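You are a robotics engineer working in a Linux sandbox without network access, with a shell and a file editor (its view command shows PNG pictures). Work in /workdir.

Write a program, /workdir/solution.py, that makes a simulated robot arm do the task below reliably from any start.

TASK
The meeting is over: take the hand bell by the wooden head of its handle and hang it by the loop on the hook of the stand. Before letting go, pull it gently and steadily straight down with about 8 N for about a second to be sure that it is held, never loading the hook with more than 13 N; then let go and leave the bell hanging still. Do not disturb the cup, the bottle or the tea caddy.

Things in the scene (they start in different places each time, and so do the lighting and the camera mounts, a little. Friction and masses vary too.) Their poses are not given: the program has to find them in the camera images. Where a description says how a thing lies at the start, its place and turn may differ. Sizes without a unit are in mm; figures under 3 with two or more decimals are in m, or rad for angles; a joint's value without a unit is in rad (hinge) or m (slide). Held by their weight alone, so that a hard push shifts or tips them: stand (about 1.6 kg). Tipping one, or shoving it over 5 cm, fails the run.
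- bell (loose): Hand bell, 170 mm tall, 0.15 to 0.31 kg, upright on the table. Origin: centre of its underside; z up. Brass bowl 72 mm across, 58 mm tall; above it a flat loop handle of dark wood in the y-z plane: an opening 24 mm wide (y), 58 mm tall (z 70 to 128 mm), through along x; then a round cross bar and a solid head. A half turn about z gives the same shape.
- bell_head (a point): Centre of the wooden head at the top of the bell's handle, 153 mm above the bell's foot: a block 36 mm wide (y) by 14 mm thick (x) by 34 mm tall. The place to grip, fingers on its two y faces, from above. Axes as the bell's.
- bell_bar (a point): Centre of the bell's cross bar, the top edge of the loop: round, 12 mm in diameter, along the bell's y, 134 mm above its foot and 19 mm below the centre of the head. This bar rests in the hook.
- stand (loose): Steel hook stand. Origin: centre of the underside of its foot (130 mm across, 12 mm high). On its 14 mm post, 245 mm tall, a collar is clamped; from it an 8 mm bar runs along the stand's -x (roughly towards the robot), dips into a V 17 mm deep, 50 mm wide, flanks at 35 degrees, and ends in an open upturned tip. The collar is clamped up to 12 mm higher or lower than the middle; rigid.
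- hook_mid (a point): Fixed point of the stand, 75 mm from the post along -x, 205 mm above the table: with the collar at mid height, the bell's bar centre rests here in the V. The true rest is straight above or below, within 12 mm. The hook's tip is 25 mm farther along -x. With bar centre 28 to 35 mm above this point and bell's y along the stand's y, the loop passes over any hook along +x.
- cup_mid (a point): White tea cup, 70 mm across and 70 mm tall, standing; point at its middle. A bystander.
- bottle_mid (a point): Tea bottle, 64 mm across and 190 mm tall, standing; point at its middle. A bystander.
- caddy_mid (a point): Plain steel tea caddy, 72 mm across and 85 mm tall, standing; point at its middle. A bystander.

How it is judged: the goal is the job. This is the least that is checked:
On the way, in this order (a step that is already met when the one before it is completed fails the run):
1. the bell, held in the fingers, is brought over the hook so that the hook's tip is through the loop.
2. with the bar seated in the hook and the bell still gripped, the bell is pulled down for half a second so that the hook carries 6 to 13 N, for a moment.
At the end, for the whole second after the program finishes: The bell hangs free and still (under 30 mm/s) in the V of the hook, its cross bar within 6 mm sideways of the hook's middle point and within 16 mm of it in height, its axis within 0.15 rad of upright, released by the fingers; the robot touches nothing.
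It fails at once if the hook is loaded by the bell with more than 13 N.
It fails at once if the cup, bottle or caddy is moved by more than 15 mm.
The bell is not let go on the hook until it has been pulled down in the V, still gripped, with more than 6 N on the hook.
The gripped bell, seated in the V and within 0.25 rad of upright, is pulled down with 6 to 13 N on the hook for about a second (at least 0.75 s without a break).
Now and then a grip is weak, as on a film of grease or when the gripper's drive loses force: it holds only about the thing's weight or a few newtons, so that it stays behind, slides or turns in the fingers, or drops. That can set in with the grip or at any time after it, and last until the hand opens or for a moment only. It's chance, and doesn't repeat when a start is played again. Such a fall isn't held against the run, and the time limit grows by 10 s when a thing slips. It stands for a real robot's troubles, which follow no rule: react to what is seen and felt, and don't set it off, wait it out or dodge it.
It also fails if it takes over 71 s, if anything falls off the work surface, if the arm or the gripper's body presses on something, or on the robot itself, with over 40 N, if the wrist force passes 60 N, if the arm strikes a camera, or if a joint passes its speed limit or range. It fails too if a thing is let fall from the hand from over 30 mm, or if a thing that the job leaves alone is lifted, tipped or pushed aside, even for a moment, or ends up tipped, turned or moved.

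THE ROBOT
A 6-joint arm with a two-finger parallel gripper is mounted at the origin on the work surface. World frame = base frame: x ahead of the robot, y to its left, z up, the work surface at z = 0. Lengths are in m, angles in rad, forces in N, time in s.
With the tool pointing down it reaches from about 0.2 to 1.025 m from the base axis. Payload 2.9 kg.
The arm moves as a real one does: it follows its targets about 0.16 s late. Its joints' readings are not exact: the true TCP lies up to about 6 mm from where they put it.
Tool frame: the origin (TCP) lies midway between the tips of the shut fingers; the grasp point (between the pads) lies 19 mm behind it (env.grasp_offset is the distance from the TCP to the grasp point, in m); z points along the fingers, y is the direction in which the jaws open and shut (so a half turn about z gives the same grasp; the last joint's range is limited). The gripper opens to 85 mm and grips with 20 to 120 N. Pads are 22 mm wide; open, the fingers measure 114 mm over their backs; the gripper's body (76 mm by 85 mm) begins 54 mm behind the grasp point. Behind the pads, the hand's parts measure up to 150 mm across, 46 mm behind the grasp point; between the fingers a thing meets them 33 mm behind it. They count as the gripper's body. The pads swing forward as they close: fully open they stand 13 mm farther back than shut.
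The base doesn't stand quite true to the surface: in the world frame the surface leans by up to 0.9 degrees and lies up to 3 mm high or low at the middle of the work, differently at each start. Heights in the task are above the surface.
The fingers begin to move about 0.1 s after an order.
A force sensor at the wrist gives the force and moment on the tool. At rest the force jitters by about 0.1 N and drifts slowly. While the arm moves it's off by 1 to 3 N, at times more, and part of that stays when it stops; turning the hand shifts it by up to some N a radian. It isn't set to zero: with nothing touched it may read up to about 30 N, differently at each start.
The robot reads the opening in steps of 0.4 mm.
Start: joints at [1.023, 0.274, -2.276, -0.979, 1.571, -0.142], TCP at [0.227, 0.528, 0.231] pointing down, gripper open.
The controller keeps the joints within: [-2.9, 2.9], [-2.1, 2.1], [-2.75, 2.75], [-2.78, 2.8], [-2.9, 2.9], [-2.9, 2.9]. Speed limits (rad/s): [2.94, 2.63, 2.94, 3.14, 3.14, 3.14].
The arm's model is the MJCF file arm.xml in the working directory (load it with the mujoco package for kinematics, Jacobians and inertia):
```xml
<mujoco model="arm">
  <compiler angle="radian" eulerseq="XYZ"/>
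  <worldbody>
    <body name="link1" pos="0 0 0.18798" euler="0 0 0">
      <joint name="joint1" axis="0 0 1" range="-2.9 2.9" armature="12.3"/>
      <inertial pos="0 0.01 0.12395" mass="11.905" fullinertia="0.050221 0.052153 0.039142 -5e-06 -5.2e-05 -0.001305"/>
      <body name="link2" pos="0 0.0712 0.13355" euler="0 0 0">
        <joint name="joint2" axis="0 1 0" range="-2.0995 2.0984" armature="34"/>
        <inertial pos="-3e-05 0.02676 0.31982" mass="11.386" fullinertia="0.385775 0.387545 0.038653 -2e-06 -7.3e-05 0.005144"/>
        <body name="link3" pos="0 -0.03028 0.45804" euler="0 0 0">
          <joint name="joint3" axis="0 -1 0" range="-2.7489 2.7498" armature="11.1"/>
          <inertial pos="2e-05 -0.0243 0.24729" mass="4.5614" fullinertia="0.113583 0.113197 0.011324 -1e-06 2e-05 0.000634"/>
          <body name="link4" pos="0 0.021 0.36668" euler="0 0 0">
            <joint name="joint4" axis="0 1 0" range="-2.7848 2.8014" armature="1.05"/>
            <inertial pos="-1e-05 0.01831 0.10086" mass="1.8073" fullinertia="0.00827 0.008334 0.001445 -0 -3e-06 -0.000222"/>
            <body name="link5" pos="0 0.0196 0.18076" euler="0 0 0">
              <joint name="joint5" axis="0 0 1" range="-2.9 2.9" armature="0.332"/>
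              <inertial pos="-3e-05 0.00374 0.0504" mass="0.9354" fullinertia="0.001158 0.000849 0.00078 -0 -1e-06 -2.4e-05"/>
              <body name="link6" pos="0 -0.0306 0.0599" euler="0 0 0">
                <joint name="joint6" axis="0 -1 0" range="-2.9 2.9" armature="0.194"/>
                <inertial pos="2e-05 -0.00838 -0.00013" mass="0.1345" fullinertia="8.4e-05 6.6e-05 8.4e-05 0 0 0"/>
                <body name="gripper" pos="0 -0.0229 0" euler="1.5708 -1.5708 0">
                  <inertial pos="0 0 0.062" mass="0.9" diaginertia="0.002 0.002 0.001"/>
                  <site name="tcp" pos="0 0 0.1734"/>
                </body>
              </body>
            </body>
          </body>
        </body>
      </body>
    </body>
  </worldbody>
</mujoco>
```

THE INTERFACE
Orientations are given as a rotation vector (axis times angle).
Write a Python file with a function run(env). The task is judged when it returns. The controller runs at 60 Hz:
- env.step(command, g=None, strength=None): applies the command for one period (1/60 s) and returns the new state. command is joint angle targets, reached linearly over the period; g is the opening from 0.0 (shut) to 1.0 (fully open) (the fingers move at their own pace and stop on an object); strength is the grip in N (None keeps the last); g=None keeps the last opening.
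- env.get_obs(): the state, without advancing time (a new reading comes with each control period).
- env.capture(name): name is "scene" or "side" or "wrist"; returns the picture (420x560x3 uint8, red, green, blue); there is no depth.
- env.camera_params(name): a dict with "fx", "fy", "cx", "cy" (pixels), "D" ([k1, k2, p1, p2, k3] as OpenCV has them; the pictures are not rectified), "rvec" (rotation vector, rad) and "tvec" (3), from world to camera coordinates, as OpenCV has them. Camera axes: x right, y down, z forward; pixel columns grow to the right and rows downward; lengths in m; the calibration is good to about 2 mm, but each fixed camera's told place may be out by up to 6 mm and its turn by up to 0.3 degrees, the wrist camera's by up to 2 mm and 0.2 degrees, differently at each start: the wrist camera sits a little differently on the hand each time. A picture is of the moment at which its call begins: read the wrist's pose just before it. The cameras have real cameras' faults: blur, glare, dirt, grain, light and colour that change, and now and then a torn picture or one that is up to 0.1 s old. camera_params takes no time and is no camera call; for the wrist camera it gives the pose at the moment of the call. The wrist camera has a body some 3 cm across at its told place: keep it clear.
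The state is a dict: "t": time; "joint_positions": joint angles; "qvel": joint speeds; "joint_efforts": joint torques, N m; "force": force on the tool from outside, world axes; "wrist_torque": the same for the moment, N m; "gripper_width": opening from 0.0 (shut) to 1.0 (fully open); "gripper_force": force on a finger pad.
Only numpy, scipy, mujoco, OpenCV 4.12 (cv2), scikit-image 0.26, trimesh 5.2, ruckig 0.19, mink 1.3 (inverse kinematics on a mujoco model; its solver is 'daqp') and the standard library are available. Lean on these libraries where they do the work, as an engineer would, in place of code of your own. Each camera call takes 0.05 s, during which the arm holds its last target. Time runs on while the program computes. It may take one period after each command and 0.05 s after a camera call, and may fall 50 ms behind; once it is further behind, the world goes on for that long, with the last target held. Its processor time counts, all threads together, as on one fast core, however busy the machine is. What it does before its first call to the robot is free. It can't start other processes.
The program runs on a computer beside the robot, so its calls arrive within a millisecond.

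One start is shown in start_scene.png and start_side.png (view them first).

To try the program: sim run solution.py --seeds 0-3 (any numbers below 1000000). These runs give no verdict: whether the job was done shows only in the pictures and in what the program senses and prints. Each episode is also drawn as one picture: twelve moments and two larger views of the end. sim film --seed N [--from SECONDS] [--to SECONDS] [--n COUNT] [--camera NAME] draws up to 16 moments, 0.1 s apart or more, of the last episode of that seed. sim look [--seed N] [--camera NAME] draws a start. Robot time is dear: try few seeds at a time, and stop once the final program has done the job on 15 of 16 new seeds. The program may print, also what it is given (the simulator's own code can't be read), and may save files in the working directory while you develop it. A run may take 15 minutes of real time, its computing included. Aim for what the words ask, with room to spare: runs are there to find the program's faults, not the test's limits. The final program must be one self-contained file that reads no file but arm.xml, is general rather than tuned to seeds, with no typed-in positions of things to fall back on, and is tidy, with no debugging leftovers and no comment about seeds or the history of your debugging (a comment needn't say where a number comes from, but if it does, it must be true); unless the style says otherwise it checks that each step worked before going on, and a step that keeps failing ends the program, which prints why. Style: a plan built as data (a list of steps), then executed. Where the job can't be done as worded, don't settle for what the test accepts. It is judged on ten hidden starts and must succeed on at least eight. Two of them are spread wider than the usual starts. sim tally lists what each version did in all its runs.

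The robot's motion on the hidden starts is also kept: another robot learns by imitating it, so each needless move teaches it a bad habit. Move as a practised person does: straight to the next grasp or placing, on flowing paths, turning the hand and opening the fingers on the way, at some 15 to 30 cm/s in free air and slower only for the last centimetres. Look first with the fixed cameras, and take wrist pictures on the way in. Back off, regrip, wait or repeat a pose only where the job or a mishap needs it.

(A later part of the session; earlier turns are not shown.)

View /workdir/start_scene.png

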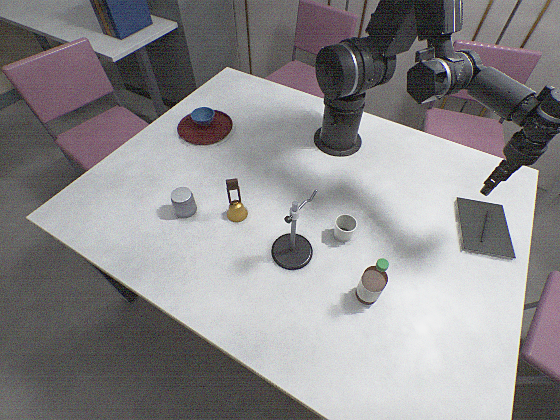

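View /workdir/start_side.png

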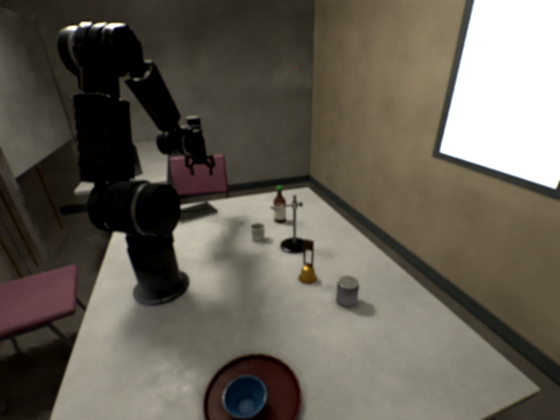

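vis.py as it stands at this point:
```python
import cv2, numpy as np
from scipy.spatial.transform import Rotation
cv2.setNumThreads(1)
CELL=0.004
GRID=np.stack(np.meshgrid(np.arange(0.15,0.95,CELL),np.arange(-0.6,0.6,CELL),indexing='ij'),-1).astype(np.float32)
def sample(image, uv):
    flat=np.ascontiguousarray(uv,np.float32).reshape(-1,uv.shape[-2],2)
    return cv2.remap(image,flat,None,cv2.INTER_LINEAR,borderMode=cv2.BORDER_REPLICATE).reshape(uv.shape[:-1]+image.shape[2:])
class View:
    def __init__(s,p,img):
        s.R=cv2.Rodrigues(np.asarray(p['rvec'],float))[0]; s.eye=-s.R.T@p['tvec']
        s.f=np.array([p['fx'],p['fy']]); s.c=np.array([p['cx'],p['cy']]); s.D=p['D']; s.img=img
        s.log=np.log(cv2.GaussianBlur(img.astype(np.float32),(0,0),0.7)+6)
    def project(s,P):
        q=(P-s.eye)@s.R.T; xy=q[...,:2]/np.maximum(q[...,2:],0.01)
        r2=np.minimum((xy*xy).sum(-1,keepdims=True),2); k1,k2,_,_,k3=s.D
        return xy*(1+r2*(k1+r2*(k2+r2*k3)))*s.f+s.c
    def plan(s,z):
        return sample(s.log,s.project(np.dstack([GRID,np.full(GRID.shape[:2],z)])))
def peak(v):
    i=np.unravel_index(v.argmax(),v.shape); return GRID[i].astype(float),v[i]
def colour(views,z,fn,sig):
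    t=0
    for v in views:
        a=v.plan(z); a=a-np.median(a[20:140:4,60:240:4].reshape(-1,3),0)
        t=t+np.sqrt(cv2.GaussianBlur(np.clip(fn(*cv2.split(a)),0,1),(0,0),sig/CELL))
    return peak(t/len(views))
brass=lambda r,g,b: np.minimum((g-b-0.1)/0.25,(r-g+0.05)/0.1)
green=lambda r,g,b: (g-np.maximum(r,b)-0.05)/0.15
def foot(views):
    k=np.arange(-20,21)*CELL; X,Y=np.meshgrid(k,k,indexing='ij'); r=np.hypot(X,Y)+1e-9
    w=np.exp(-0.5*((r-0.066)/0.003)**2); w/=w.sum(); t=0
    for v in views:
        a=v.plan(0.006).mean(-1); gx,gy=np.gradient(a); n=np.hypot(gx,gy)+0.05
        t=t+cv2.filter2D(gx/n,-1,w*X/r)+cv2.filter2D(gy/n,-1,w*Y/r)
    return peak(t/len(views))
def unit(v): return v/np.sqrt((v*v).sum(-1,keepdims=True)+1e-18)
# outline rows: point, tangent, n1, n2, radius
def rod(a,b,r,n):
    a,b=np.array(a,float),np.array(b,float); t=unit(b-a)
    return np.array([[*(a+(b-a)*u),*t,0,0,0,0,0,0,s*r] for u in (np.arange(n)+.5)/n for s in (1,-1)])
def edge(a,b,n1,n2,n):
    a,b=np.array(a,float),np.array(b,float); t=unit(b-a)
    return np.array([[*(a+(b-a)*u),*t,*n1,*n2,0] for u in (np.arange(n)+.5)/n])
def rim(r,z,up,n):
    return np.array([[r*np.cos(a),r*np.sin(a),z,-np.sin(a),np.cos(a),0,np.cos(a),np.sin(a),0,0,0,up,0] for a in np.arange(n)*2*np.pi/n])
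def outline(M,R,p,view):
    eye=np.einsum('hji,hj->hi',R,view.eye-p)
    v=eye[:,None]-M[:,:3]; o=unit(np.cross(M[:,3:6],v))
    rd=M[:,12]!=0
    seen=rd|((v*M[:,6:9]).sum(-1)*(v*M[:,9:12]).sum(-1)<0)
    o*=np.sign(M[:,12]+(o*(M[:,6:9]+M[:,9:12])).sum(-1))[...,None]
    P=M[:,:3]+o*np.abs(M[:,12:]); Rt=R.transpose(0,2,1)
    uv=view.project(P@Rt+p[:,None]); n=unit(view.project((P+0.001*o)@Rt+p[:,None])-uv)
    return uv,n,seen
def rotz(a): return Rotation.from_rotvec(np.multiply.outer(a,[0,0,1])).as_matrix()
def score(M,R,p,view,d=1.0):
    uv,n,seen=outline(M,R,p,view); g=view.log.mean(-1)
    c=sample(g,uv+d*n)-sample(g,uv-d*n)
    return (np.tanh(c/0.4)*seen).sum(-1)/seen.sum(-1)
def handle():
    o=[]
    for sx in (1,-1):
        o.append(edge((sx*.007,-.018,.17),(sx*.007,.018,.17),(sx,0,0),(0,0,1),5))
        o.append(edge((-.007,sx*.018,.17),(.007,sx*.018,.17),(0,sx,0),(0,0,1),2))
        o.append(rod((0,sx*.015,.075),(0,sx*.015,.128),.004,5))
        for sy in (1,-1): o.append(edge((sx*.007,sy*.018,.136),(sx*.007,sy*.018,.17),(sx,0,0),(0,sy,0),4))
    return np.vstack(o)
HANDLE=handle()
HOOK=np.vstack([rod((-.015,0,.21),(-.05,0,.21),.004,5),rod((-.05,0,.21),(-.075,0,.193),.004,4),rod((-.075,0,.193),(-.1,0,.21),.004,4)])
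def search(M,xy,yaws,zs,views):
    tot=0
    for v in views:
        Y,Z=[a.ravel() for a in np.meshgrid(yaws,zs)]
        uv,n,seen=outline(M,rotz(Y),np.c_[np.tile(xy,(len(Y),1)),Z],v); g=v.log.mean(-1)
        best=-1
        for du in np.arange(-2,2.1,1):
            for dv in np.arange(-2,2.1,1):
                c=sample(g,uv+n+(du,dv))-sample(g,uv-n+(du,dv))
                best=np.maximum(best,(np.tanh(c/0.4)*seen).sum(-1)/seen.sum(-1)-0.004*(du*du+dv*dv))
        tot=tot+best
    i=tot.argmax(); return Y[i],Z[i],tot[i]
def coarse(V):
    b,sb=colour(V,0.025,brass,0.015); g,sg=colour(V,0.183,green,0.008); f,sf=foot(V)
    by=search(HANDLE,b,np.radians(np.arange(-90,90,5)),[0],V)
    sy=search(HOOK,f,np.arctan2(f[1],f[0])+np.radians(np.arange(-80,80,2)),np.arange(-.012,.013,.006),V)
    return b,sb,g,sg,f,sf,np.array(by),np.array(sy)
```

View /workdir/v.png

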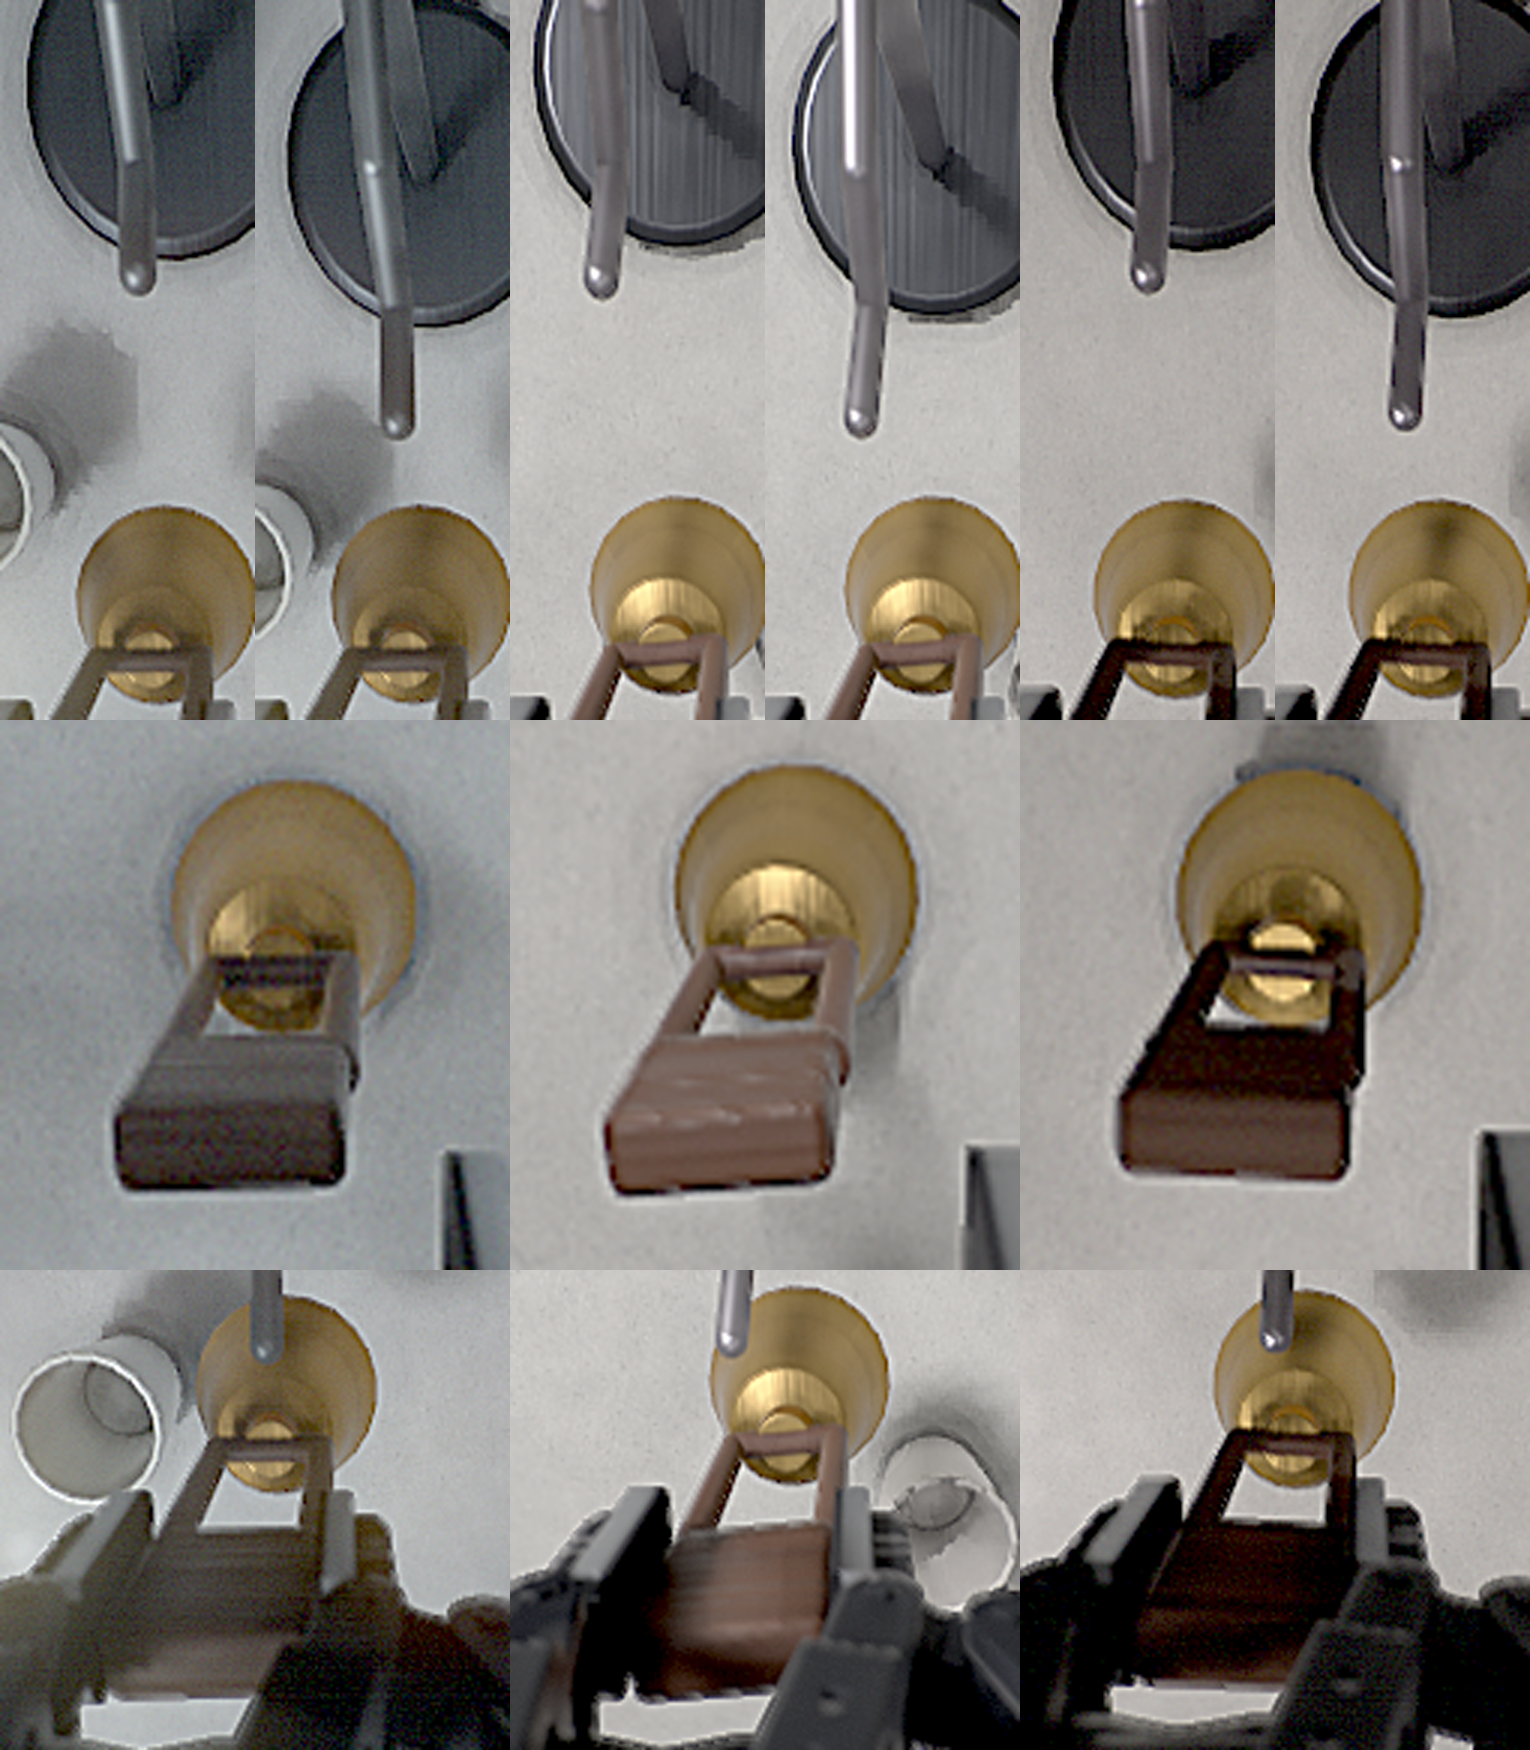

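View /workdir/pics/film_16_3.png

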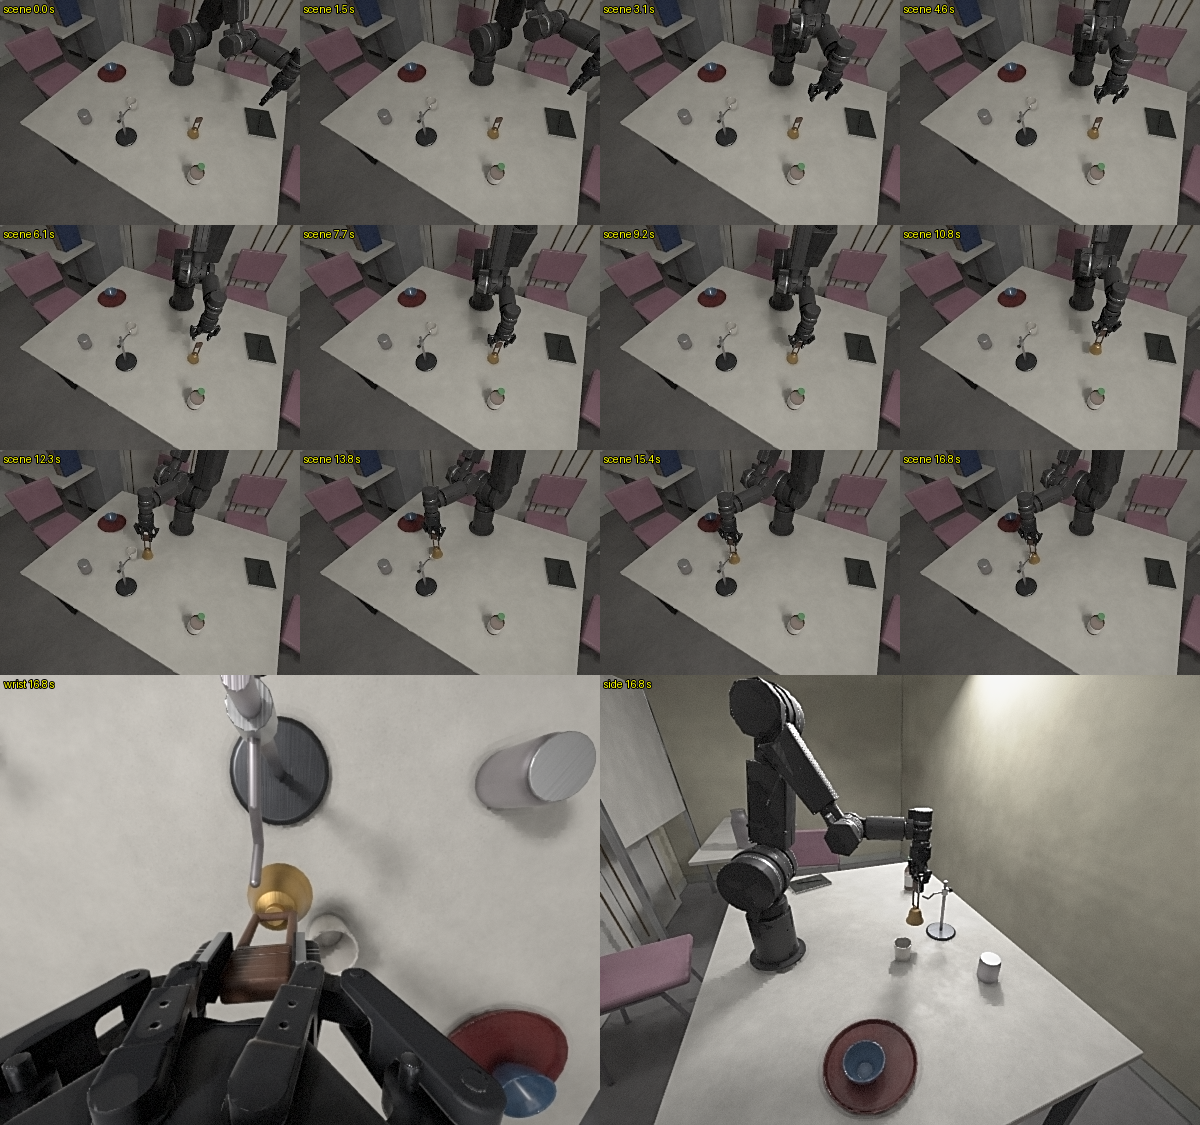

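```bash
cd /workdir; cat > part1.py <<'E'
"""Hang a hand bell on the hook of a stand, test it with a pull, and let go.

The fixed cameras find the things, the wrist camera refines their poses on the
way in, and the wrist force sensor guides the seating and the pull. The job is
the list PLAN at the end of the file.
"""
from collections import deque, namedtuple

import cv2
import mujoco
import numpy as np
import ruckig
from scipy.ndimage import gaussian_filter1d
from scipy.spatial.transform import Rotation

cv2.setNumThreads(1)

DT = 1 / 60
X, Y, Z = np.eye(3)

# The things (m), each in its own frame.
HEAD = 0.153 * Z
BAR = 0.134 * Z
HOOK_MID = np.array([-0.075, 0.0, 0.205])


def unit(v):
    return v / np.sqrt((v * v).sum(-1, keepdims=True) + 1e-18)


def rot(rotvec):
    return Rotation.from_rotvec(rotvec).as_matrix()


def rotvec(R):
    return Rotation.from_matrix(R).as_rotvec()


def rotz(angle):
    return rot(np.multiply.outer(angle, Z))


def heading(v):
    return np.arctan2(v[1], v[0])


class Pose(namedtuple("Pose", "R p")):
    """A rigid transform."""

    def at(self, point):
        return self.R @ point + self.p

    def inverse(self):
        return Pose(self.R.T, -self.R.T @ self.p)

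    def __matmul__(self, other):
        return Pose(self.R @ other.R, self.at(other.p))


# ------------------------------------------------------------------- shapes
# A shape is a table of outline samples. A row holds a point, the tangent there,
# the normals of the two faces that meet in a sharp edge, and a signed radius
# (zero for a sharp edge).

def along(a, b, n):
    a, b = np.array(a, float), np.array(b, float)
    return [(a + (b - a) * u, unit(b - a)) for u in (np.arange(n) + 0.5) / n]


def rod(a, b, radius, n, sides=(1, -1)):
    return [np.r_[p, t, np.zeros(6), s * radius] for p, t in along(a, b, n) for s in sides]


def edge(a, b, face1, face2, n):
    return [np.r_[p, t, face1, face2, 0] for p, t in along(a, b, n)]


def rim(radius, z, face, n, slope=0.0):
    return [np.r_[radius * r + z * Z, np.cross(Z, r), unit(r + slope * Z), face, 0]
            for r in rotz(np.arange(n) * 2 * np.pi / n) @ X]


def handle_shape():
    x, y, low, top = 0.0064, 0.0174, 0.141, 0.1694  # the head's edges are rounded
    rows = []
    for s in (1, -1):
        rows += edge((s * x, -0.015, top), (s * x, 0.015, top), s * X, Z, 10)
        rows += edge((-0.005, s * y, top), (0.005, s * y, top), s * Y, Z, 3)
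        rows += edge((x, s * y, low), (x, s * y, top), X, s * Y, 3)
        rows += edge((-x, s * y, low), (-x, s * y, top), -X, s * Y, 3)
        rows += rod((0, s * 0.016, 0.075), (0, s * 0.016, 0.120), 0.004, 6)
    return np.array(rows)


def hook_shape():
    collar, bend, vee, tip = (-0.02, 0, 0.210), (-0.05, 0, 0.210), (-0.075, 0, 0.193), (-0.1, 0, 0.210)
    return np.array(rod(collar, bend, 0.004, 7) + rod(bend, vee, 0.004, 7) + rod(vee, tip, 0.004, 9))


HANDLE = handle_shape()
BOWL = np.array(rim(0.036, 0.001, -Z, 40, slope=0.45))
BELL = np.vstack([HANDLE, BOWL])
HELD_BELL = np.vstack([BELL, rod(BAR - 0.01 * Y, BAR + 0.01 * Y, 0.006, 8, sides=(1,))])
HOOK = hook_shape()
HOOK_END = [np.r_[-0.1, 0, 0.210, t, np.zeros(6), 0.004] for t in rotz(np.linspace(-0.9, 0.9, 9)) @ -Y]
STAND = np.vstack([HOOK, HOOK_END, rim(0.065, 0.001, -Z, 36), rim(0.065, 0.010, Z, 36)])


# ------------------------------------------------------------------- vision

def sample(image, uv):
    flat = np.ascontiguousarray(uv, np.float32).reshape(-1, uv.shape[-2], 2)
    values = cv2.remap(image, flat, None, cv2.INTER_LINEAR, borderMode=cv2.BORDER_REPLICATE)
    return values.reshape(uv.shape[:-1] + image.shape[2:])


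class View:
    """A picture, as log brightness so that exposure drops out, with its camera."""

    def __init__(self, params, image):
        self.R = rot(np.array(params["rvec"]))
        self.eye = -self.R.T @ params["tvec"]
        self.focal = np.array([params["fx"], params["fy"]])
        self.centre = np.array([params["cx"], params["cy"]])
        self.distortion = params["D"]
        self.log = np.log(cv2.GaussianBlur(image.astype(np.float32), (0, 0), 0.7) + 6)

    def project(self, points):
        q = (points - self.eye) @ self.R.T
        xy = q[..., :2] / np.maximum(q[..., 2:], 0.01)
        r2 = np.minimum((xy * xy).sum(-1, keepdims=True), 2)
        k1, k2, _, _, k3 = self.distortion
        return xy * (1 + r2 * (k1 + r2 * (k2 + r2 * k3))) * self.focal + self.centre

    def outline(self, shape, R, p):
        """Pixels, outward normals and visibility of a shape's samples, for a batch of poses."""
        point, tangent, face1, face2, radius = np.split(shape, [3, 6, 9, 12], axis=1)
        sight = np.einsum("hji,hj->hi", R, self.eye - p)[:, None] - point
        out = unit(np.cross(tangent, sight))
        out *= np.sign(radius + (out * (face1 + face2)).sum(-1, keepdims=True))
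        to_world = R.transpose(0, 2, 1)
        world = (point + out * np.abs(radius)) @ to_world + p[:, None]
        uv = self.project(world)
        normal = unit(self.project(world + 0.001 * out @ to_world) - uv)
        seen = (radius[:, 0] != 0) | ((sight * face1).sum(-1) * (sight * face2).sum(-1) < 0)
        inside = ((uv > 2) & (uv < np.array(self.log.shape[1::-1]) - 3)).all(-1)
        return uv, normal, seen & inside

    def edge_profiles(self, uv, normal, offsets):
        """Edge strength (0 to 1) along each normal; a darker inside counts most."""
        light = np.exp(sample(self.log, uv[:, None] + offsets[:, None] * normal[:, None]))
        level = gaussian_filter1d(light, 8, axis=1, truncate=2)
        slope = np.gradient(light, offsets[1] - offsets[0], axis=1) / level
        size = np.sqrt((slope * slope).mean(-1))
        return size / (size + 0.12) * np.where(slope.sum(-1) > 0, 1.0, 0.6)


def fit(view, shape, pose, pivot, spread, rounds=8):
    """Fit a shape's outline to a picture by the cross-entropy method.

    `spread` is how far the pose may be out: three shifts and three turns about
    `pivot`, in the shape's frame. Returns the pose and its mean edge strength.
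    """
    rng = np.random.default_rng(0)
    pitch, reach, eps = 0.5, 24, 0.01
    offsets = np.arange(-reach, reach + pitch, pitch)

    def poses(x):
        d = x * spread
        R = pose.R @ rot(d[:, 3:])
        return R, pose.at(pivot) + d[:, :3] @ pose.R.T - R @ pivot

    mean, cov = np.zeros(6), np.eye(6)
    for blur in np.geomspace(3.0, 0.5, rounds):
        uv, normal, seen = view.outline(shape, *poses(mean + eps * np.eye(7, 6, -1)))
        if seen[0].sum() < 20:
            return pose, 0.0
        uv, normal = uv[:, seen[0]], normal[0, seen[0]]
        jacobian = ((uv[1:] - uv[0]) * normal).sum(-1) / eps
        profiles = gaussian_filter1d(view.edge_profiles(uv[0], normal, offsets), blur, axis=1)
        steps = rng.multivariate_normal(np.zeros(6), cov, 1500)
        columns = (steps @ jacobian + reach) / pitch
        rows = np.broadcast_to(np.arange(len(normal)), columns.shape)
        strength = sample(profiles.astype(np.float32), np.stack([columns, rows], -1))
        best = np.argsort(0.3 * ((mean + steps) ** 2).sum(1) - strength.sum(1))[:30]
        mean, cov = mean + steps[best].mean(0), steps[best].T @ steps[best] / len(best)
    R, p = poses(mean[None])
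    return Pose(R[0], p[0]), strength[best].mean()
E
cat > an3.py <<'E'
from part1 import *
import pickle,glob,time
np.set_printoptions(precision=1,suppress=True,linewidth=200)
m=mujoco.MjModel.from_xml_path('arm.xml');D=mujoco.MjData(m)
def fk(q):
    D.qpos[:]=q;mujoco.mj_kinematics(m,D);return Pose(D.site_xmat[0].reshape(3,3).copy(),D.site_xpos[0].copy())
T=[]
def draw(v,im,M,P):
    uv,n,s=v.outline(M,P.R[None],P.p[None]);uv=uv[s];h=max(np.ptp(uv,axis=0))+16;k=380/h;c=(uv.max(0)+uv.min(0))/2-h/2
    im=cv2.warpAffine((255*(im/255.)**.6).astype(np.uint8),np.array([[k,0,-k*c[0]],[0,k,-k*c[1]]]),(380,380),flags=cv2.INTER_CUBIC)
    for u in uv: cv2.circle(im,tuple(np.round((u-c)*k).astype(int)),1,(255,0,0),-1)
    T.append(im)
if __name__=='__main__':
  for fn in sorted(glob.glob('data/p1*')):
    (b,_,g,_,f,_,by,sy),L,P=pickle.load(open(fn,'rb'));print(fn,b*1e3,by*57.3,f*1e3,sy[0]*57.3,sy[1])
    for i in range(2,11):
        _,_,c,im,o=P[i];t=time.process_time();v=View(c,im);H=fk(o['joint_positions'])
        if i<6:
            B,s=fit(v,BELL,Pose(rotz(by[0]),np.r_[b,0]),HEAD,np.array([.006,.006,.004,.015,.015,.15]));print('bell',B.at(HEAD)*1e3,rotvec(B.R)*57.3,round(s,2),round(time.process_time()-t,3))
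            if i==4:draw(v,im,BELL,B)
        else:
            B,s=fit(v,HELD_BELL,H@Pose(np.diag([1,-1,-1.]),BAR),BAR,np.array([.003,.002,.004,.015,.04,.06]));h=H.inverse()@B;print('  held',h.at(BAR)*1e3,rotvec(np.diag([1,-1,-1.])@h.R)*57.3,round(s,2))
            if i==9:draw(v,im,HELD_BELL,B)
        if i>7:
            t=time.process_time();B,s=fit(v,STAND,Pose(rotz(sy[0]),np.r_[f,0]),0*Z,np.array([.005,.005,.008,.012,.012,.06]));print('     hook',B.at(HOOK_MID)*1e3,rotvec(B.R)*57.3,round(s,2),round(time.process_time()-t,3))
            if i>8:draw(v,im,STAND,B)
  cv2.imwrite('v.png',np.vstack([np.hstack(T[i:i+4]) for i in range(0,len(T),4)])[...,::-1])
E
python an3.py
```

View /workdir/v.png

```text
data/p1_001.pkl [ 438. -224.] [55.   0.  99.7] [666. 156.] 17.184230978228356 -0.006
bell [ 434.4 -229.5  154.8] [-0.1  0.5 57.8] 0.6 0.078
bell [ 433.7 -229.2  154. ] [-0.1  0.4 58.2] 0.6 0.046
bell [ 434.  -229.2  154.7] [-0.1  0.4 57.5] 0.63 0.042
bell [ 433.4 -229.4  155.1] [-0.1  0.1 55.8] 0.61 0.047
  held [-6.1 -1.4 -2.2] [0.2 0.5 1.6] 0.57
  held [-5.7 -1.2 -2.5] [-0.1  0.8  2.3] 0.61
  held [-5.4 -1.6 -3.1] [-0.3  0.8  2.6] 0.63
     hook [596.2 133.4 202. ] [ 0.2 -0.  20.2] 0.59 0.056
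  held [-5.2 -1.1 -3.5] [-0.   0.8  2.1] 0.63
     hook [595.8 133.1 202.5] [ 0.1 -0.  20.7] 0.64 0.072
  held [-5.2 -1.1 -3.3] [0.  0.7 2.7] 0.6
     hook [595.7 132.9 202.4] [ 0.1  0.  20.8] 0.58 0.08
data/p1_003.pkl [446. 264.] [30.   0.  85.5] [654. -88.] 6.3369719519089465 -0.012
bell [439.6 265.  155.9] [ 0.1 -0.9 34.2] 0.62 0.08
bell [438.8 264.8 153.6] [ 0.1 -1.3 34.3] 0.65 0.08
bell [439.1 264.8 155. ] [ 0.1 -1.  34.7] 0.68 0.063
bell [439.3 264.5 155.3] [ 0.2 -1.  34.3] 0.64 0.054
  held [-6.9  0.1  0.6] [-0.1 -1.1  5.2] 0.6
  held [-6.7  0.2  0.3] [ 0.1 -1.1  4.9] 0.61
  held [-6.2  0.3 -0.4] [ 0.1 -0.8  4.9] 0.62
     hook [584.9 -88.6 203.9] [-0.5 -0.3  6.3] 0.54 0.068
  held [-6.2  0.3 -0.3] [ 0.1 -0.8  4.8] 0.63
     hook [580.5 -88.6 202.8] [ 0.1 -1.3  4.4] 0.61 0.073
  held [-6.3  0.2 -0.2] [ 0.1 -0.9  4.7] 0.62
     hook [581.1 -88.7 202.5] [ 0.5 -1.   3.2] 0.63 0.082
data/p1_005.pkl [378. 280.] [-60.    0.   63.8] [538. 112.] -8.240823342915277 0.0
bell [379.9 285.1 154.9] [  0.7  -0.2 -62.3] 0.72 0.073
bell [379.5 285.  155.3] [  0.9  -0.1 -62.5] 0.72 0.08
bell [379.3 284.7 156.5] [  1.   -0.1 -62.7] 0.74 0.064
bell [378.9 284.2 157.3] [  1.1  -0.  -62. ] 0.7 0.051
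  held [-3.5  0.4 -3.3] [ 0.6  0.6 -1.8] 0.64
  held [-3.4  0.5 -3. ] [ 0.9  0.7 -2.3] 0.66
  held [-3.4  0.6 -3.4] [ 1.   0.7 -1.2] 0.65
     hook [466.1 121.9 202.2] [ 0.6 -0.8 -8.9] 0.65 0.058
  held [-3.3  0.8 -3.7] [ 1.1  0.8 -2. ] 0.66
     hook [466.5 121.7 202. ] [ 0.8 -0.6 -9.5] 0.68 0.07
  held [-2.8  1.4 -5.1] [ 1.3  1.  -3.8] 0.66
     hook [471.3 120.7 202.6] [ 0.8  0.7 -9. ] 0.64 0.062
```

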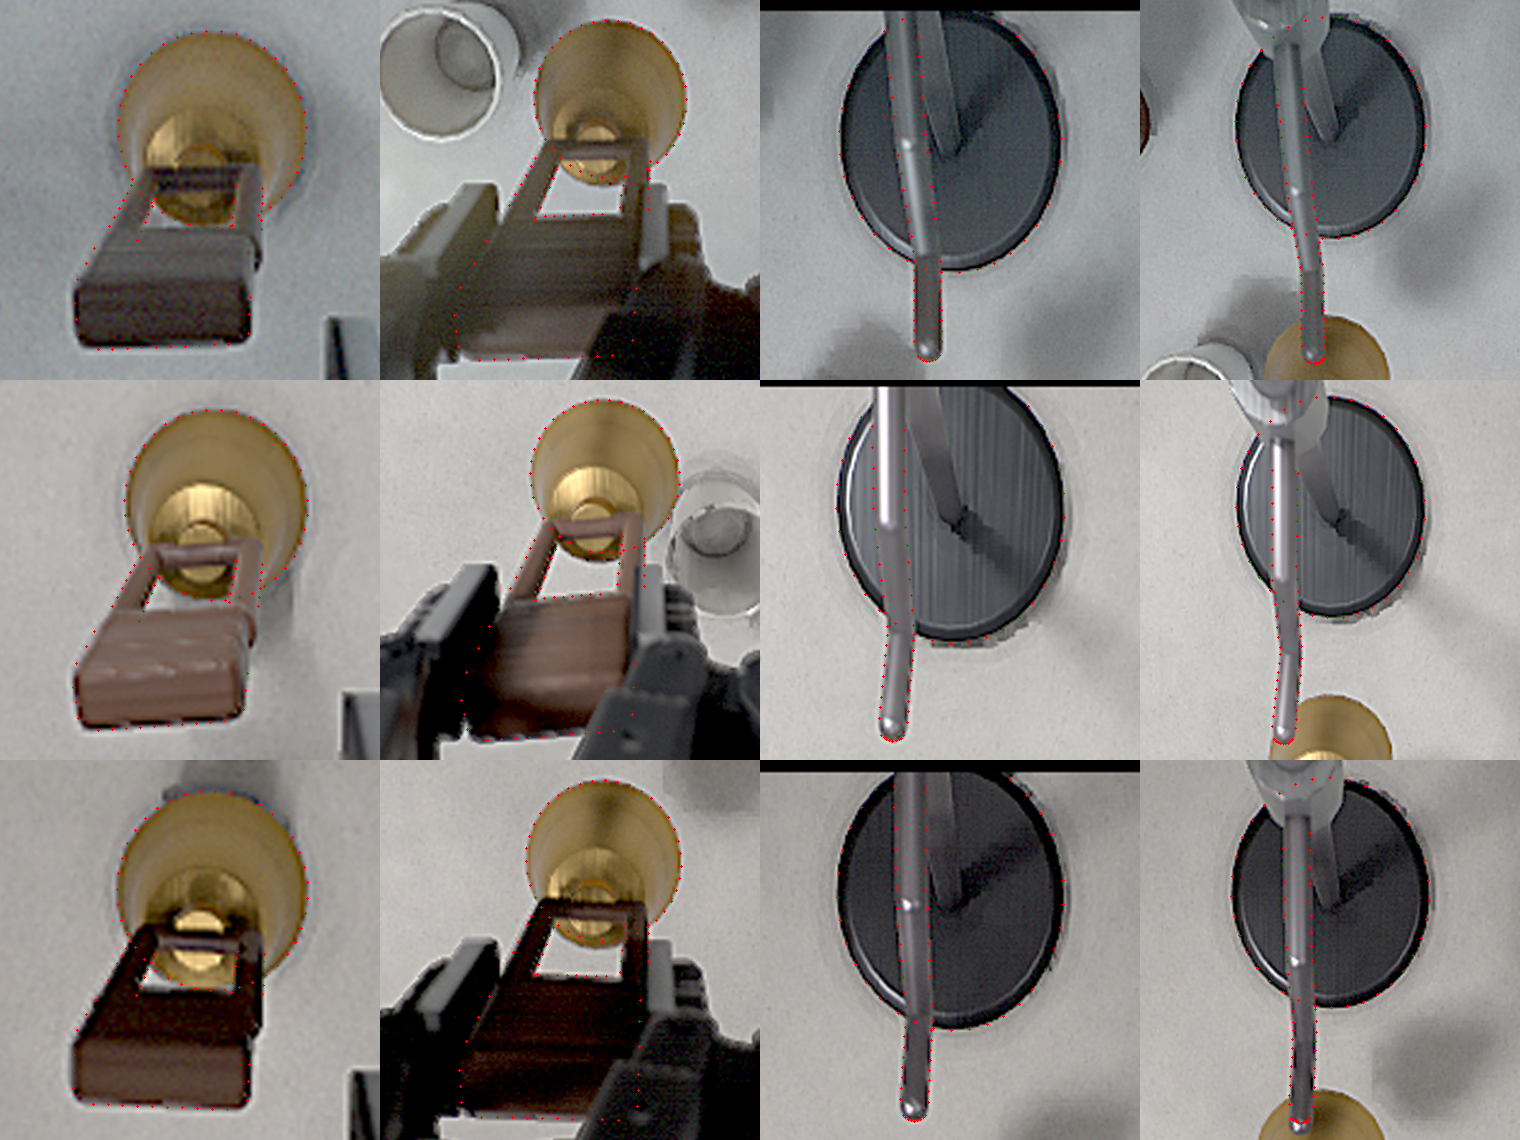

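```bash
cd /workdir; python - <<'E'
s=open('part1.py').read()
a=s.index('    def outline(self')
s=s[:a]+'''    def outline(self, shape, R, p):
        """Pixels, outward normals and visibility of a shape's samples, for a batch of poses."""
        point, tangent, face1, face2, radius = np.split(shape, [3, 6, 9, 12], axis=1)
        sight = np.einsum("hji,hj->hi", R, self.eye - p)[:, None] - point
        out = unit(np.cross(tangent, sight))
        out *= np.sign(radius + (out * (face1 + face2)).sum(-1, keepdims=True))
        to_world = R.transpose(0, 2, 1)
        world = (point + out * np.abs(radius)) @ to_world + p[:, None]
        uv = self.project(world)
        normal = unit(self.project(world + 0.001 * out @ to_world) - uv)
        seen = (radius[:, 0] != 0) | ((sight * face1).sum(-1) * (sight * face2).sum(-1) < 0)
        inside = ((uv > 2) & (uv < np.array(self.light.shape[1::-1]) - 3)).all(-1)
        return uv, normal, seen & inside

    def edge_profiles(self, uv, normal, offsets):
        """Edge strength (0 to 1) along each normal; a darker inside counts most."""
        light = sample(self.light, uv[:, None] + offsets[:, None] * normal[:, None])
        slope = np.gradient(light, axis=1) / cv2.blur(light, (21, 1))
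        size = np.sqrt(np.einsum("ijk,ijk->ij", slope, slope))
        return size / (size + 0.1) * (0.6 + 0.4 * (np.einsum("ijk->ij", slope) > 0))


Fit = namedtuple("Fit", "pose quality")


def fit(view, shape, pose, pivot, spread, base=None, rounds=12):
    """Fit a shape's outline to a picture by the cross-entropy method.

    `spread` is how far the pose may be out: three shifts and three turns about
    `pivot`, in the shape's frame. `base` is a second shape that shares the pose
    but for its height, whose spread is then the seventh. This is a generator that
    pauses after each round, so that the arm can be driven meanwhile. It returns
    the pose and the mean edge strength on the outline.
    """
    rng = np.random.default_rng(0)
    n, pitch, eps = len(spread), 0.5, 0.01

    def poses(x):
        d = x * spread
        R = pose.R @ rot(d[:, 3:6])
        return R, pose.at(pivot) + d[:, :3] @ pose.R.T - R @ pivot

    mean, scatter = np.zeros(n), np.eye(n)
    for blur in np.geomspace(5.0, 0.6, rounds):
        x = mean + eps * np.eye(n + 1, n, -1)
        R, p = poses(x)
        parts = [view.outline(shape, R, p)]
        if base is not None:
            parts.append(view.outline(base, R, p + np.outer(x[:, 6] * spread[6] - p[:, 2], Z)))
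        uv, normal, seen = (np.concatenate(part, axis=1) for part in zip(*parts))
        if seen[0].sum() < 20:
            return Fit(pose, 0.0)
        uv, normal = uv[:, seen[0]], normal[0, seen[0]]
        jacobian = ((uv[1:] - uv[0]) * normal).sum(-1) / eps
        steps = rng.standard_normal((1000, n)) @ scatter.T
        shifts = (steps @ jacobian / pitch).astype(np.float32)
        reach = int(min(np.abs(shifts).max() + 12, 60))
        profiles = view.edge_profiles(uv[0], normal, np.arange(-reach, reach + 1) * pitch)
        profiles = gaussian_filter1d(profiles, blur, axis=1, truncate=2.5).astype(np.float32)
        rows = np.broadcast_to(np.arange(len(normal), dtype=np.float32), shifts.shape)
        strength = cv2.remap(profiles, shifts + reach, rows, cv2.INTER_LINEAR)
        best = np.argsort(0.3 * ((mean + steps) ** 2).sum(1) - strength.sum(1))[:30]
        mean = mean + steps[best].mean(0)
        scatter = np.linalg.cholesky(1.5 * steps[best].T @ steps[best] / len(best))
        yield
    R, p = poses(mean[None])
    return Fit(Pose(R[0], p[0]), float(strength[best].mean()))


def finish(work):
    """Run a generator to its end and return its result."""
    try:
        while True:
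            next(work)
    except StopIteration as end:
        return end.value
'''
s=s.replace('self.log = np.log(cv2.GaussianBlur(image.astype(np.float32), (0, 0), 0.7) + 6)','self.light = cv2.GaussianBlur(image.astype(np.float32), (0, 0), 0.7) + 6')
s=s.replace('"""A picture, as log brightness so that exposure drops out, with its camera."""','"""A picture with the camera that took it."""')
s=s.replace('''rotz(np.linspace(-0.9, 0.9, 9)) @ -Y]
STAND = np.vstack([HOOK, HOOK_END, rim(0.065, 0.001, -Z, 36), rim(0.065, 0.010, Z, 36)])''','''rotz(np.linspace(-0.9, 0.9, 9)) @ -Y]
FOOT = np.array(rim(0.065, 0.001, -Z, 36) + rim(0.065, 0.010, Z, 36))''')
import re
s=re.sub(r'HOOK_END = .*\n','',s)
s=s.replace('''    return np.array(rod(collar, bend, 0.004, 7) + rod(bend, vee, 0.004, 7) + rod(vee, tip, 0.004, 9))''','''    round_end = [np.r_[tip, t, np.zeros(6), 0.004] for t in rotz(np.linspace(-1.0, 1.0, 20)) @ -Y]
    return np.array(rod(collar, bend, 0.004, 9) + rod(bend, vee, 0.004, 9) + rod(vee, tip, 0.004, 10) + round_end)''')
open('part1.py','w').write(s)
E
cat > an4.py <<'E'
from an3 import *
rng=np.random.default_rng(1)
for fn in sorted(glob.glob('data/p1*')):
    (b,_,g,_,f,_,by,sy),L,P=pickle.load(open(fn,'rb'));print(fn,sy[1])
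    for i in range(8,11):
        _,_,c,im,o=P[i];v=View(c,im);r=[];t=time.process_time()
        for k in range(20):
            B,s=finish(fit(v,HOOK,Pose(rotz(sy[0]+rng.normal()*.04),np.r_[f,sy[1]]+rng.normal(size=3)*.003),0.2*Z,np.array([.006,.006,.008,.012,.012,.06,.005]),FOOT))
            r.append(np.r_[B.at(HOOK_MID)*1e3,rotvec(B.R)*57.3,s*100])
        r=np.array(r);md=np.median(r,0);bad=np.abs(r-md)[:,:2].max(1)>1.5;print(md,r[~bad].std(0),bad.sum(),r[bad,-1],round((time.process_time()-t)/20,3))
X_=np.array([l[0] for l in L]);t=np.array([l[1]['t'] for l in L]);p=np.array([fk(l[1]['joint_positions']).p for l in L])
for i in range(370,620,4):print(round(t[i],2),round(X_[i,2]*1e3,1),round(p[i,2]*1e3,1),L[i][1]['force'],round(L[i][1]['gripper_width']*85,1),round(L[i][1]['gripper_force']))
E
python an4.py
```

```text
data/p1_001.pkl -0.006
[596.3 132.9 202.8   0.5  -0.1  19.8  60.7] [0.6 0.7 6.7 0.1 0.2 0.5 0.2] 0 [] 0.044
[596.2 132.7 206.5   0.2   0.   20.7  63.9] [0.2 0.1 3.  0.4 0.  1.  0.9] 0 [] 0.052
[595.9 132.8 203.6   0.1   0.1  20.8  55.9] [0.4 0.2 4.7 0.3 0.1 1.  0.9] 0 [] 0.053
data/p1_003.pkl -0.012
[580.8 -86.9 192.7  -0.2  -1.4   4.   61.3] [0.1 0.2 1.1 0.1 0.  0.1 0.1] 3 [54.2 54.8 54.9] 0.044
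[579.6 -87.1 190.2  -0.1  -1.5   3.7  61. ] [0.3 0.7 3.2 0.6 0.1 1.2 0.5] 0 [] 0.051
[580.3 -88.4 199.6   0.6  -1.3   3.   61.6] [0.2 0.1 0.7 0.  0.  0.  0.1] 0 [] 0.049
data/p1_005.pkl 0.0
[466.4 121.8 203.2   0.7  -0.9  -9.2  64.6] [0.2 0.2 1.6 0.  0.  0.1 0.2] 8 [59.9 59.5 59.9 59.7 60.1 60.  59.9 59.9] 0.042
[466.6 121.5 203.4   0.9  -0.7  -9.6  66.7] [0.1 0.2 1.9 0.1 0.  0.  0.2] 0 [] 0.049
[470.  121.9 195.1   0.3   0.3  -8.6  63. ] [0.4 0.3 2.2 0.2 0.1 0.4 0.3] 0 [] 0.05
6.38 200.0 200.2 [  4.8 -20.9  -4. ] 63.9 0
6.5 199.9 200.3 [  4.9 -20.9  -4. ] 63.9 0
6.57 199.1 200.4 [  4.8 -20.9  -4.1] 63.9 0
6.63 197.0 200.7 [  4.9 -20.8  -4.1] 63.9 0
6.7 193.2 200.9 [  4.8 -20.9  -3.4] 63.9 0
6.77 187.7 199.8 [  4.4 -21.2  -3.5] 63.9 0
6.83 180.9 196.6 [  4.9 -21.2  -3.7] 63.9 0
6.9 173.1 191.3 [  4.9 -20.8  -4.2] 63.9 0
6.97 164.9 184.7 [  4.9 -20.8  -4.1] 63.9 0
7.03 156.9 177.2 [  5.4 -21.   -3.9] 63.9 0
7.1 149.5 169.1 [  4.4 -21.1  -3.8] 63.9 0
7.17 143.4 160.7 [  4.1 -20.6  -3.6] 63.9 0
7.23 138.7 152.7 [  4.8 -21.   -3.9] 63.9 0
7.3 135.8 145.7 [  4.7 -21.   -3.9] 63.9 0
7.37 134.3 140.0 [  5.1 -20.8  -4.1] 63.9 0
7.43 134.0 136.1 [  4.8 -21.1  -4. ] 63.9 0
7.5 134.0 134.2 [  5.1 -20.9  -4.2] 63.9 0
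7.57 134.0 133.9 [  4.7 -21.   -4. ] 63.9 0
7.63 134.0 134.4 [  4.8 -21.   -3.9] 63.9 0
7.7 134.0 134.7 [  4.8 -21.1  -3.9] 63.9 0
7.77 134.0 134.9 [  4.8 -21.   -3.9] 63.9 0
7.83 134.0 134.9 [  4.7 -20.9  -3.9] 63.9 0
7.95 134.0 135.0 [  4.7 -20.9  -4. ] 63.9 0
8.02 134.0 135.0 [  4.7 -20.9  -4. ] 62.4 0
8.08 134.0 134.9 [  4.8 -21.   -4. ] 53.2 0
8.15 134.0 134.6 [  5.8 -20.5  -2.9] 43.3 1
8.22 134.0 134.6 [  1.6 -22.9   9.3] 36.5 58
8.28 134.0 134.6 [  2.9 -22.2  10.4] 36.5 59
8.35 134.0 134.6 [  3.1 -22.2  10.3] 36.5 59
8.42 134.0 134.6 [  3.  -22.1  10.4] 36.5 59
8.48 134.0 134.6 [  2.9 -22.2  10.4] 36.5 59
8.55 134.0 134.6 [  3.  -22.2  10.4] 36.5 59
8.62 134.0 134.6 [  3.  -22.1  10.3] 36.5 59
8.68 134.0 134.6 [  3.1 -22.1  10.3] 36.5 59
8.75 134.0 134.6 [  3.1 -22.2  10.4] 36.5 59
8.82 134.0 134.6 [  3.  -22.2  10.4] 36.5 59
8.88 134.0 134.6 [  3.  -22.1  10.4] 36.5 59
9.0 134.1 134.6 [  3.1 -22.2  10.3] 36.5 59
9.07 135.4 134.6 [  3.  -22.2  10.3] 36.5 59
9.13 138.7 134.6 [  3.1 -22.1  10.3] 36.5 59
9.2 144.7 134.6 [  8.2 -19.6  22.3] 36.5 60
9.27 153.1 134.5 [  7.1 -19.8   5.2] 36.5 61
9.33 163.8 135.9 [  5.3 -20.4  -7.7] 36.5 60
9.4 175.9 141.2 [  4.5 -20.7  -8.5] 36.5 60
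9.47 188.7 150.3 [  4.4 -20.8  -8.3] 36.5 60
9.53 201.3 161.9 [  4.6 -21.2  -8. ] 36.5 60
9.6 212.8 174.9 [  4.9 -21.5  -6.2] 36.5 60
9.67 222.4 188.1 [  5.1 -21.2  -6.1] 36.5 60
9.73 229.6 200.5 [  5.6 -20.7  -6.2] 36.5 60
9.8 234.3 211.3 [  4.9 -21.6  -6.2] 36.5 60
9.87 236.5 219.9 [  4.8 -20.6  -5.9] 36.5 60
9.93 237.0 225.9 [  4.8 -20.6  -6.2] 36.5 60
10.0 237.0 229.2 [  4.6 -20.9  -6.2] 36.5 60
10.07 237.0 230.9 [  4.8 -21.   -6.5] 36.5 60
10.13 237.0 232.0 [  5.  -20.7  -6.8] 36.5 60
10.2 237.0 232.9 [  4.9 -20.8  -7. ] 36.5 60
10.27 237.0 233.7 [  4.7 -21.   -7.2] 36.5 60
10.33 237.0 234.5 [  4.8 -20.9  -6.7] 36.5 60
10.45 237.0 235.7 [  4.7 -20.7  -6.8] 36.5 60
10.52 237.0 236.2 [  4.6 -20.7  -6.9] 36.5 60
10.58 237.0 236.5 [  4.8 -20.8  -6.9] 36.5 60
10.65 237.0 236.7 [  4.7 -20.7  -7. ] 36.5 60
10.72 237.0 236.9 [  4.9 -20.8  -7. ] 36.5 60
```

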